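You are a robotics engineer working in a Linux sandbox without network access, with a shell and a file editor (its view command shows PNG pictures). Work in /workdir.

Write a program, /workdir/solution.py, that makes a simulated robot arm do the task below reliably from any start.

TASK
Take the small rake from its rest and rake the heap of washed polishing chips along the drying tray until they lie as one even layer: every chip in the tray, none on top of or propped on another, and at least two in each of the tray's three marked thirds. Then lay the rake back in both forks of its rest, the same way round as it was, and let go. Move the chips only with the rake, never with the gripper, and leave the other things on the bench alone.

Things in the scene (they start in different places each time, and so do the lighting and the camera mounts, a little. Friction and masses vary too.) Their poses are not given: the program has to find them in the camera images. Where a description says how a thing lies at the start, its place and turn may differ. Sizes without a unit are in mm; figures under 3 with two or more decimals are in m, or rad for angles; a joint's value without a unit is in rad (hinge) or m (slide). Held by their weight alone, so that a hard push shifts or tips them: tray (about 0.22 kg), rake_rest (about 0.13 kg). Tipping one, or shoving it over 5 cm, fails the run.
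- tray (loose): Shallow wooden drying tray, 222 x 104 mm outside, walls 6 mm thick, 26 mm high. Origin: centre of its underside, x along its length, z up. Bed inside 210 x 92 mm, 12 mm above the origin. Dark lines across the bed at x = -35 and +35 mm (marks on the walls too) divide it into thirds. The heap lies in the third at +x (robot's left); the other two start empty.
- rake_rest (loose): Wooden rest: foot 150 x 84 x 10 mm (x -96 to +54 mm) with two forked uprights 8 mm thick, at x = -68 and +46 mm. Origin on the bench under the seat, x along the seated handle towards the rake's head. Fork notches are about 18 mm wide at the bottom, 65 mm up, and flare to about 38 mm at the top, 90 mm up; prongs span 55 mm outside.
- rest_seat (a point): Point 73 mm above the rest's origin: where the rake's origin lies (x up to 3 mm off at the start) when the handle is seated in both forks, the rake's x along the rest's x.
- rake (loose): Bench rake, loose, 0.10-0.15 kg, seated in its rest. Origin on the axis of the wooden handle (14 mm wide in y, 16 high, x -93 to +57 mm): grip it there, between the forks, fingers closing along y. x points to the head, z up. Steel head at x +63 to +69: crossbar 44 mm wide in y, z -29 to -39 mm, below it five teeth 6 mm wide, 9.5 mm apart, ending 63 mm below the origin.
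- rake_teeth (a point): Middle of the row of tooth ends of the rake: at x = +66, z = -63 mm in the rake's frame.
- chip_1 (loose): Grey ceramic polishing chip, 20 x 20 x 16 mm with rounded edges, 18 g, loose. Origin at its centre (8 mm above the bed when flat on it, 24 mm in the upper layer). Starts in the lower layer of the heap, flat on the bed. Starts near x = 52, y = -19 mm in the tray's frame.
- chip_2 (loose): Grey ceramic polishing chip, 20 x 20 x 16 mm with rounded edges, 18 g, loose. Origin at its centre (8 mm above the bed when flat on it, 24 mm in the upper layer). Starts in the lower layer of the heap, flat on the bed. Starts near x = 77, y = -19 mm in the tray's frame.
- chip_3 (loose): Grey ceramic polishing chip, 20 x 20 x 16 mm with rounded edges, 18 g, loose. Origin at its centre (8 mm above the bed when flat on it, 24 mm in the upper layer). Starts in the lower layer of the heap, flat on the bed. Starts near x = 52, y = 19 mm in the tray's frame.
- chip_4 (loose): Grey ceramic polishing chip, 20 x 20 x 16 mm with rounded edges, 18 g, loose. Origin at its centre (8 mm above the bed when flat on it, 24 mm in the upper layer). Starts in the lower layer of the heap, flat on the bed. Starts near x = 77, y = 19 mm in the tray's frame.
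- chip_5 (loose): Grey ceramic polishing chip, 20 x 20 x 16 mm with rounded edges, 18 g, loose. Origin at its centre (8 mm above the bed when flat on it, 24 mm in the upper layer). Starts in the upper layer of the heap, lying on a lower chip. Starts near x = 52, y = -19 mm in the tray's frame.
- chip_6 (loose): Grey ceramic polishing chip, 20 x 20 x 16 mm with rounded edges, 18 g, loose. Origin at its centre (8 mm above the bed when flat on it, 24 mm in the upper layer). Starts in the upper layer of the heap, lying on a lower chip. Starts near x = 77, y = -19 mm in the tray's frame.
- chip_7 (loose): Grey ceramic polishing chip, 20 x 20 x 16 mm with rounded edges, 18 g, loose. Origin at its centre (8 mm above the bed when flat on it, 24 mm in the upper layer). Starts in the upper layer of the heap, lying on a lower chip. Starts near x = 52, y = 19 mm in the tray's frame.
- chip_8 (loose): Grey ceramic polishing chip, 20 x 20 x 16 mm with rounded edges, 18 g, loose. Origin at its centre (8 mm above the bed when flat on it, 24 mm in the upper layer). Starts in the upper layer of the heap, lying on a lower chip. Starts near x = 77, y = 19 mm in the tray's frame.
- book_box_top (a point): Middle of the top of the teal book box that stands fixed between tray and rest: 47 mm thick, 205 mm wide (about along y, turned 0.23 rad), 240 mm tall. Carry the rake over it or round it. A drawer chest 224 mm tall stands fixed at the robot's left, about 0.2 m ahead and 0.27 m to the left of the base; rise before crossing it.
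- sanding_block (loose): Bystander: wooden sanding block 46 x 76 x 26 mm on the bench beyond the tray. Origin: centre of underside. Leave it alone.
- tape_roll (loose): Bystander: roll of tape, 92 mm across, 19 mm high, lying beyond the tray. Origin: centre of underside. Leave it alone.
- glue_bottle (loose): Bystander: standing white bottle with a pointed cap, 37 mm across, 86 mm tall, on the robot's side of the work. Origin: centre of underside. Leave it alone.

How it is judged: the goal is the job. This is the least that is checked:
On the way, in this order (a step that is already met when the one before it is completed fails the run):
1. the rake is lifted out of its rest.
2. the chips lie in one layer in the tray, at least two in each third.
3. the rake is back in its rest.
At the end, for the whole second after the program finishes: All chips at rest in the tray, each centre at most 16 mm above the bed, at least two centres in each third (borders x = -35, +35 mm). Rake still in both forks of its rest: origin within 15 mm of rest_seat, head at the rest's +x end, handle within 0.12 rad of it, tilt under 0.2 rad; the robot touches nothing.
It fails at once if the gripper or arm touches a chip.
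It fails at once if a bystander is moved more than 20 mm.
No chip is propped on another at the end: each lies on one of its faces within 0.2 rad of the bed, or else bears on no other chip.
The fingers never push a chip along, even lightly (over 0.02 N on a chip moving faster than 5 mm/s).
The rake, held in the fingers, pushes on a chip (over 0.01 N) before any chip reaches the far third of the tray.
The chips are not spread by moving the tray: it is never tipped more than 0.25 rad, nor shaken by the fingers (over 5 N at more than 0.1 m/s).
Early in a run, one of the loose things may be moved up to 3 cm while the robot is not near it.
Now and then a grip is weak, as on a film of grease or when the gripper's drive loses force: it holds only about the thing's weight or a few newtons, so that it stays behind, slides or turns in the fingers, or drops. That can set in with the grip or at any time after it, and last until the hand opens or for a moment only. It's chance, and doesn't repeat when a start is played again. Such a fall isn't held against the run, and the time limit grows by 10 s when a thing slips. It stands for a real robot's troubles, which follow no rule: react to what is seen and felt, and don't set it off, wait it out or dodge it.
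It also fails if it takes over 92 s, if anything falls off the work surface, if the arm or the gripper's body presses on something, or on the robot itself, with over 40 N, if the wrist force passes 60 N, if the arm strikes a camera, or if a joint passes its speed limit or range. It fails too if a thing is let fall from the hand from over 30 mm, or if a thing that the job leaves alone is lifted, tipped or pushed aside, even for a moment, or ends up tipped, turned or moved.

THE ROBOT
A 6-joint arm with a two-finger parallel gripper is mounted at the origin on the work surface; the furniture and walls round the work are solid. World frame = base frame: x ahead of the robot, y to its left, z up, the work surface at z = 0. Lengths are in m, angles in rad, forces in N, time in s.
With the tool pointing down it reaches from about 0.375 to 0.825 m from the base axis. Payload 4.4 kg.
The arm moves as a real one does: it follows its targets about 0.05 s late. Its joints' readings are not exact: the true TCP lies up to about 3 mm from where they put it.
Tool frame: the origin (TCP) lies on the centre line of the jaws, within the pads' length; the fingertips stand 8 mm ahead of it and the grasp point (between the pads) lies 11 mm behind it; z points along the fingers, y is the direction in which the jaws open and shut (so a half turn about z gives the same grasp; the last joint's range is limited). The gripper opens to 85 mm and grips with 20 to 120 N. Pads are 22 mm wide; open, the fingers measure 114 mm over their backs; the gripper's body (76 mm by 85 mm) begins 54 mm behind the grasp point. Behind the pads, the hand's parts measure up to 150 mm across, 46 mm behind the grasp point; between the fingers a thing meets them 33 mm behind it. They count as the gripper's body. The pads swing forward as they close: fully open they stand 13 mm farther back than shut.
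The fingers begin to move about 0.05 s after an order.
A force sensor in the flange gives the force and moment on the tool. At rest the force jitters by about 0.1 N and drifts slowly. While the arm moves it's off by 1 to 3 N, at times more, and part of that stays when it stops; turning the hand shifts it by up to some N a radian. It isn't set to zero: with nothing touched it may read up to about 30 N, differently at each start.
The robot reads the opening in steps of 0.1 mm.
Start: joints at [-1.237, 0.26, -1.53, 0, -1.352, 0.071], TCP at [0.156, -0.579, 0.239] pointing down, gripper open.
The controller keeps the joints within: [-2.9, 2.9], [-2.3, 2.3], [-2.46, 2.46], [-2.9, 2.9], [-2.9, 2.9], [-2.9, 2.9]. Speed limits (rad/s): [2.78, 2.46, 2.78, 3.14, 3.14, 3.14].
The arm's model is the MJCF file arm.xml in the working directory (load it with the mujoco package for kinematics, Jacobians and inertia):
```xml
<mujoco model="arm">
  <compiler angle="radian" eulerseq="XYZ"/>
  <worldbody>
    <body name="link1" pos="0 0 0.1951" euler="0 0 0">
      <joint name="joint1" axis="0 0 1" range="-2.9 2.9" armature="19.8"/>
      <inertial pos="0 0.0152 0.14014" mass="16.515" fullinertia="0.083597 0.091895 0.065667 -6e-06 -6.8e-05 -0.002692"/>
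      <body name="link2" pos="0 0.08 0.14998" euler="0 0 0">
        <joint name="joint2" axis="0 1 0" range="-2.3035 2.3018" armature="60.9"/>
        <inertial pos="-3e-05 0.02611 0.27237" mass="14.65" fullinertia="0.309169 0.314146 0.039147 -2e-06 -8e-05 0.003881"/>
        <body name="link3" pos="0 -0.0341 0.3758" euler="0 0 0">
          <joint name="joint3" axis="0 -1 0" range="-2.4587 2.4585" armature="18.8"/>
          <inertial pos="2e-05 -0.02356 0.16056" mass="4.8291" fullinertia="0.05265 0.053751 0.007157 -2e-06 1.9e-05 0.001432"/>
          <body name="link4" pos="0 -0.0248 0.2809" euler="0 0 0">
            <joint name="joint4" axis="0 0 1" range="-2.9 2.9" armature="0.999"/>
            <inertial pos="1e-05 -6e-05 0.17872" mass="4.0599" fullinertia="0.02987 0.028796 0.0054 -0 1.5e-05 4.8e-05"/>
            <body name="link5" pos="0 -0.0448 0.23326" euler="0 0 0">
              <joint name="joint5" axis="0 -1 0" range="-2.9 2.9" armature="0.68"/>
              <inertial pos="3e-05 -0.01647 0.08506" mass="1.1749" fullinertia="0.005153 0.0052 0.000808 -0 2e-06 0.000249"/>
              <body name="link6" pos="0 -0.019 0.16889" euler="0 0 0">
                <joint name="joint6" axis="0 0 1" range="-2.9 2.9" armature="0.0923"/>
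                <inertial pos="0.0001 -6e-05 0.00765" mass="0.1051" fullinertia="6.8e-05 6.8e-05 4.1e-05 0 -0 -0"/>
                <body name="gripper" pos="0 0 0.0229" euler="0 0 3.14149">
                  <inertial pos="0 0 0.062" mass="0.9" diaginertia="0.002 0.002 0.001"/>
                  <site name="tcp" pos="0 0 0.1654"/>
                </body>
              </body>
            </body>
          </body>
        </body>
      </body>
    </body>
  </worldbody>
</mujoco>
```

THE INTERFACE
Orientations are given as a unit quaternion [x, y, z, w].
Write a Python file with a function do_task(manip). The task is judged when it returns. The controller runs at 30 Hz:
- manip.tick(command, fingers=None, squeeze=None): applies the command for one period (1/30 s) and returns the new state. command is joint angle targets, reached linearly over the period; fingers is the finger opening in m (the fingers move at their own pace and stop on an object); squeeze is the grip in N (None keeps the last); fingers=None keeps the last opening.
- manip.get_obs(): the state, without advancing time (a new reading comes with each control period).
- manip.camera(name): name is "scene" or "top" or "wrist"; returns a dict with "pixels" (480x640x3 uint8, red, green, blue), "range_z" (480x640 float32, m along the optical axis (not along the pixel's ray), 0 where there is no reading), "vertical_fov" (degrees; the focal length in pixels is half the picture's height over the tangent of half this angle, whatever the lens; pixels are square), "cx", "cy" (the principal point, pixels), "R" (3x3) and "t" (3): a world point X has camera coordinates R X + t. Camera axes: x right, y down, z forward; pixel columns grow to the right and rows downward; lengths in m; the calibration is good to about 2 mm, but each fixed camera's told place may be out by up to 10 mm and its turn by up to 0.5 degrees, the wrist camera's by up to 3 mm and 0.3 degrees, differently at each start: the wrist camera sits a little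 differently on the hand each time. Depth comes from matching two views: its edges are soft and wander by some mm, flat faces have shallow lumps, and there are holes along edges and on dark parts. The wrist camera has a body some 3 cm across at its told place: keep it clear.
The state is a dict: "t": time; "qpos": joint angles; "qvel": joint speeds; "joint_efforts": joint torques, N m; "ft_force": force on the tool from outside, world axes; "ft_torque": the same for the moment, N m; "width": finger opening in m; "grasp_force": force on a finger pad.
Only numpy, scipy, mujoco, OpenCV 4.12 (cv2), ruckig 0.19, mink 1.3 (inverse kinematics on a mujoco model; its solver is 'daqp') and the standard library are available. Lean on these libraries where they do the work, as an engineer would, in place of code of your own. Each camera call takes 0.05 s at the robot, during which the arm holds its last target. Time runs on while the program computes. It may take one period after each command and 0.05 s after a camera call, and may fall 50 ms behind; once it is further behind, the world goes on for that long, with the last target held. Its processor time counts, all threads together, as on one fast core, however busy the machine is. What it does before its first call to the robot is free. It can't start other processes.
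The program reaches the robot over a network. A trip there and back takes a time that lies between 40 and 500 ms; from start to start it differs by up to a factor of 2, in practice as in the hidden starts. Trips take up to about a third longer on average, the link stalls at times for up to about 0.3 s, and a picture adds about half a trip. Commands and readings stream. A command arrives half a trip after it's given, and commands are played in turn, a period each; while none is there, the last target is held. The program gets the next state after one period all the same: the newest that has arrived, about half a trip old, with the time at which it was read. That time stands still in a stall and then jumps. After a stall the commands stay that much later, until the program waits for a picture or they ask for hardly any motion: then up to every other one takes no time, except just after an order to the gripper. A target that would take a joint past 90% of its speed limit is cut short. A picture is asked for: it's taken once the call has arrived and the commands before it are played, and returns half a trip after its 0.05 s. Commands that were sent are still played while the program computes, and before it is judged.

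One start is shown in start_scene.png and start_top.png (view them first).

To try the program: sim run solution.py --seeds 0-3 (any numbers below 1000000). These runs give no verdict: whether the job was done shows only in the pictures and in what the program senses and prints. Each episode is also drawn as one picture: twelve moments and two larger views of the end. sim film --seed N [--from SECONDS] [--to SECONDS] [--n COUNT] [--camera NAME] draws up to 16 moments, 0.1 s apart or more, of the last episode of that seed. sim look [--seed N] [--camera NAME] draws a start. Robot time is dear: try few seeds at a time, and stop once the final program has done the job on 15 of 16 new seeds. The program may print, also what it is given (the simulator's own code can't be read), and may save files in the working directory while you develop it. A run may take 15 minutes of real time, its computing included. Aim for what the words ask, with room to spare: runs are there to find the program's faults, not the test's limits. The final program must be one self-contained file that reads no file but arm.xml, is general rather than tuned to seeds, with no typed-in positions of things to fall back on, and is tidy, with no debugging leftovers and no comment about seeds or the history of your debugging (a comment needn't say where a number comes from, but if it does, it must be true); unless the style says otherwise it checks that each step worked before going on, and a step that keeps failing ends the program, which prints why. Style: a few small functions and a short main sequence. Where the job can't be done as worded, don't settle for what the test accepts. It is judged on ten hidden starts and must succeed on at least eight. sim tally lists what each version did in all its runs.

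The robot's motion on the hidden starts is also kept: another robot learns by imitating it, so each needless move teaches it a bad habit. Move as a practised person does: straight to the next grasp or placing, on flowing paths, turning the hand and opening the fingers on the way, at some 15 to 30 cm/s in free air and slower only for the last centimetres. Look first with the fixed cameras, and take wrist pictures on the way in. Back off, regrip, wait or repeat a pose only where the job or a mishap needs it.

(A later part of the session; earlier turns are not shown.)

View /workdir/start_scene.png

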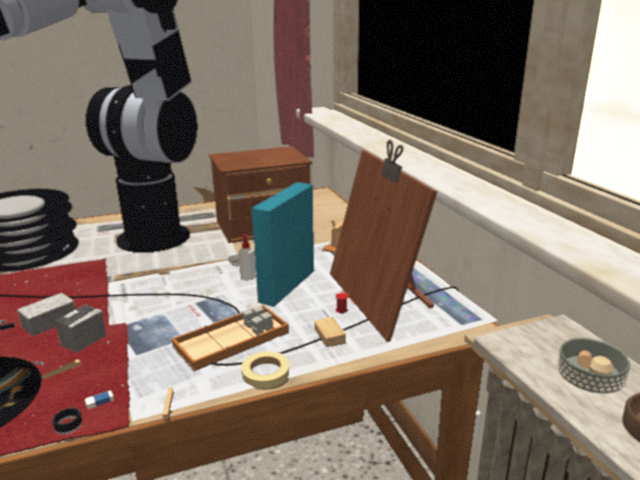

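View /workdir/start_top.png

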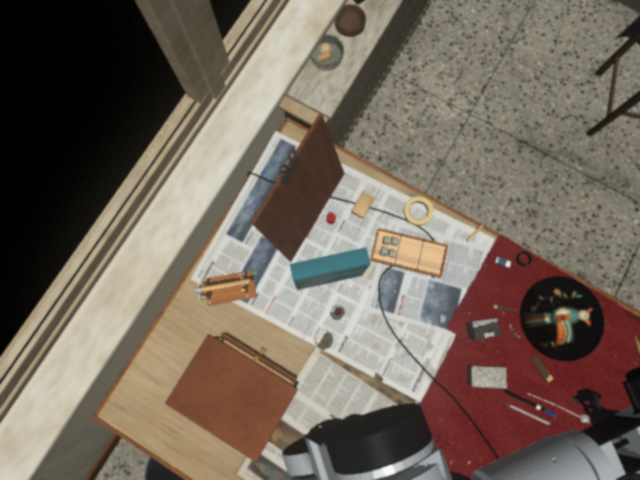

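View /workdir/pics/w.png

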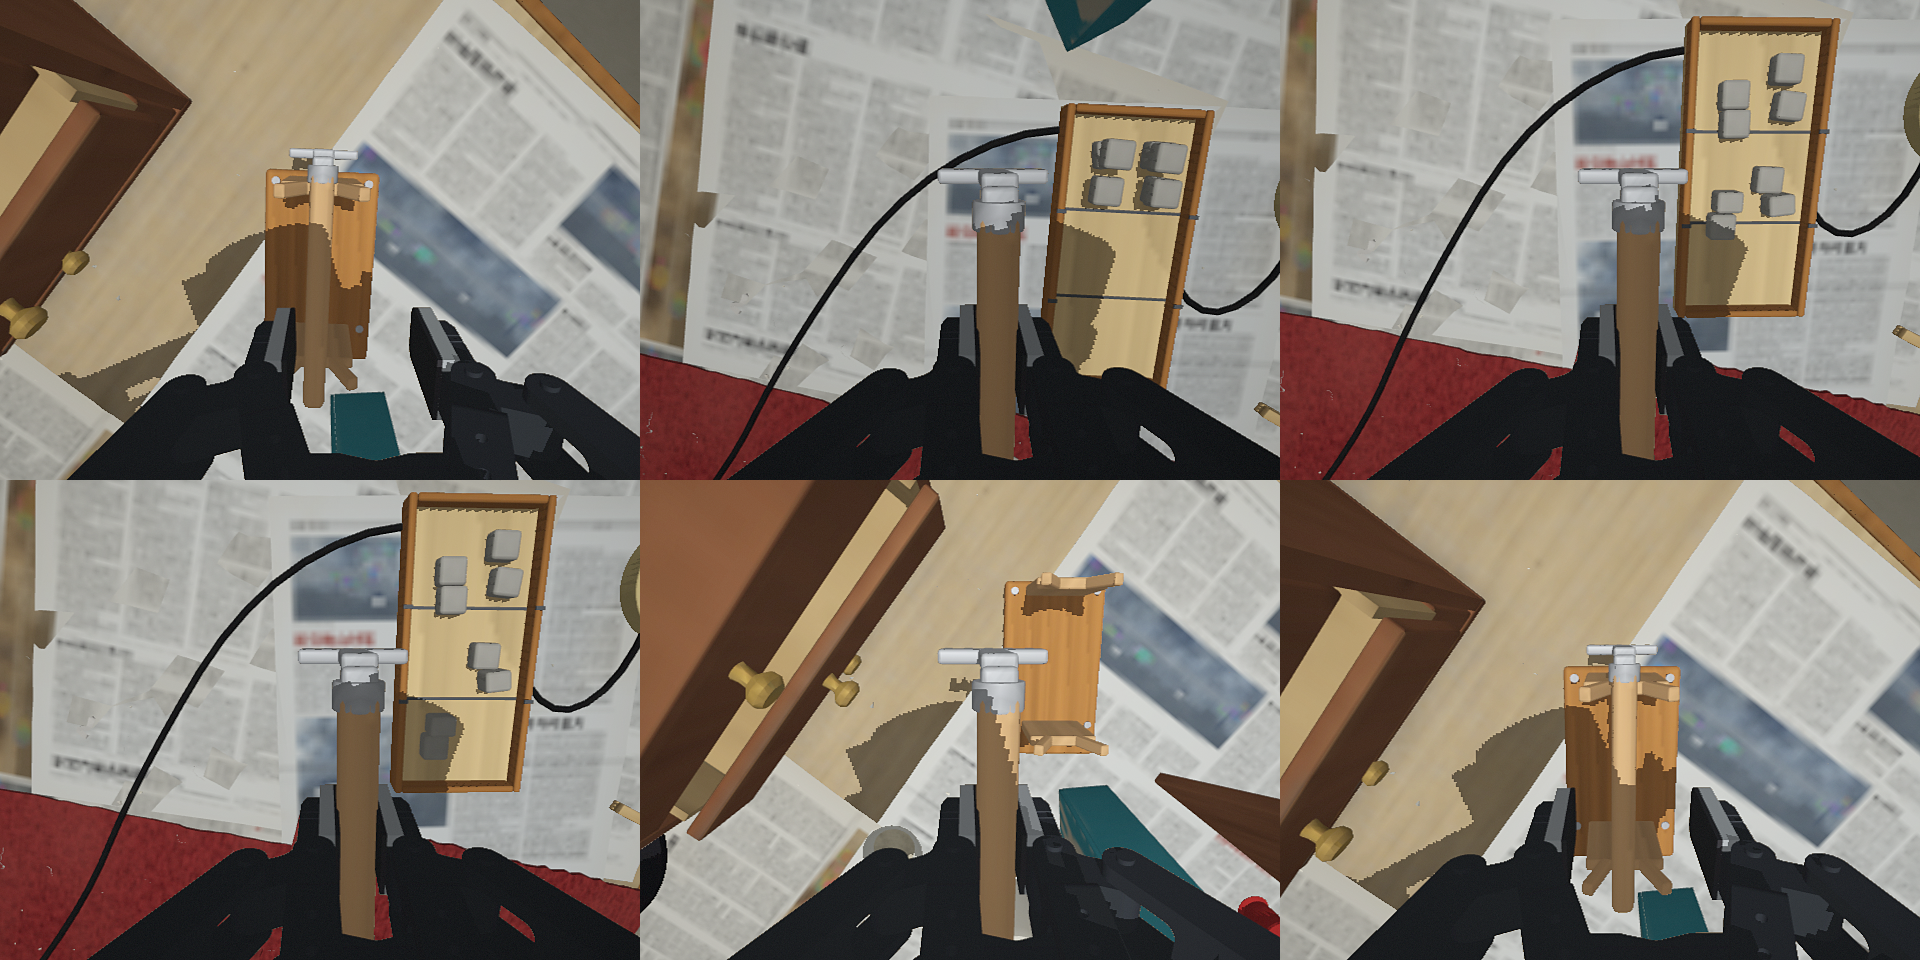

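```bash
cd /workdir; cat > sid.py <<'E'
import pickle,numpy as np,cv2,sys
from scipy import signal,optimize
np.set_printoptions(suppress=True,precision=3,linewidth=200)
segs=[]
for f in sys.argv[1:]:
    ticks,shots=pickle.load(open(f,'rb'))
    cuts=[s[1] for s in shots]+[len(ticks)]
    for a,b in zip(cuts,cuts[1:]):
        if b-a<60: continue
        U=np.array([t[0] for t in ticks[a:b]]);T=np.array([t[2]['t'] for t in ticks[a:b]]);Y=np.array([t[2]['qpos'] for t in ticks[a:b]])
        # cut at first stall
        rep=np.flatnonzero((np.diff(T)[:-1]==0)&(np.diff(T)[1:]==0)); rep=rep[rep>8]
        n=rep[0] if len(rep) else len(T)
        if n<50: continue
        segs.append((U[:n],T[:n],Y[:n]));print(f,a,n,T[0],T[n-1]-T[0]-(n-1)/30)
dt=1/120
def sim(p,U,j):
    t=np.arange(0,len(U)/30+.3,dt);u=np.interp(t,np.arange(len(U))/30,U[:,j]-U[0,j])
    w,z,tz,tp,tz2=p
    num=np.polymul([tz,1],[tz2,1]);den=np.polymul([1/w**2,2*z/w,1],[tp,1])
    b,a=signal.bilinear(num,den,1/dt);return t,signal.lfilter(b,a,u)+U[0,j]
def res(x,js):
    r=[]
    for k,(U,T,Y) in enumerate(segs):
        t0=T[10]-10/30
        for i,j in enumerate(js):
            t,y=sim(x[5*i:5*i+5],U,j); r.append((np.interp(T-t0-x[5*len(js)+k],t,y)-Y[:,j])[6:])
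    return np.concatenate(r)*1e3
js=range(6)
x0=np.r_[[9,.4,.1,.1,.01]*6,[.1]*len(segs)]
o=optimize.least_squares(res,x0,args=(js,),loss='soft_l1',bounds=(np.r_[[1,0,0,.001,0]*6,[-1]*len(segs)],100),max_nfev=60)
print(o.x[:30].reshape(6,5),o.x[30:],o.fun.std())
im=np.full((6*160,1900,3),255,np.uint8);X=0
for k,(U,T,Y) in enumerate(segs):
    t0=T[10]-10/30
    for j in js:
        t,y=sim(o.x[5*j:5*j+5],U,j);tt=T-t0-o.x[30+k];u=np.interp(tt,np.arange(len(U))/30,U[:,j])
        for e,c in((Y[:,j]-u,(0,0,0)),(np.interp(tt,t,y)-u,(0,0,255)),(np.gradient(np.gradient(u))*900*.01,(0,200,0))):
            cv2.polylines(im,[np.int32(np.c_[X+np.arange(len(e))*2,160*j+80-e*2500])],False,c)
    X+=2*len(U)+10
cv2.imwrite('pics/w.png',im)
E
python sid.py data/r075935_22153.pkl data/r087778_22151.pkl
```

View /workdir/pics/w.png

```text
data/r075935_22153.pkl 0 142 0.2833 0.0
data/r075935_22153.pkl 142 57 5.4333 3.333333333310762e-05
data/r075935_22153.pkl 298 119 10.9667 -3.333333333221944e-05
data/r075935_22153.pkl 516 110 18.7333 6.666666666843568e-05
data/r075935_22153.pkl 626 90 22.7833 -0.008266666666665756
data/r075935_22153.pkl 716 91 26.2083 -0.008300000000001972
data/r087778_22151.pkl 0 128 0.2667 0.04996666666666627
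data/r087778_22151.pkl 128 134 4.975 0.0083666666666673
data/r087778_22151.pkl 265 195 9.9 3.3333333334439885e-05
[[ 9.366  0.786  0.193  0.269  0.21 ]
 [ 9.98   0.475  0.177  0.176  0.062]
 [ 9.656  0.76   0.139  0.216  0.194]
 [ 9.028  0.777  0.137  0.187  0.136]
 [ 9.222  1.457  0.234  0.281  0.321]
 [10.246  1.646  0.266  0.241  0.266]] [0.075 0.068 0.151 0.08  0.084 0.073 0.116 0.069 0.077] 3.563443649599194
```

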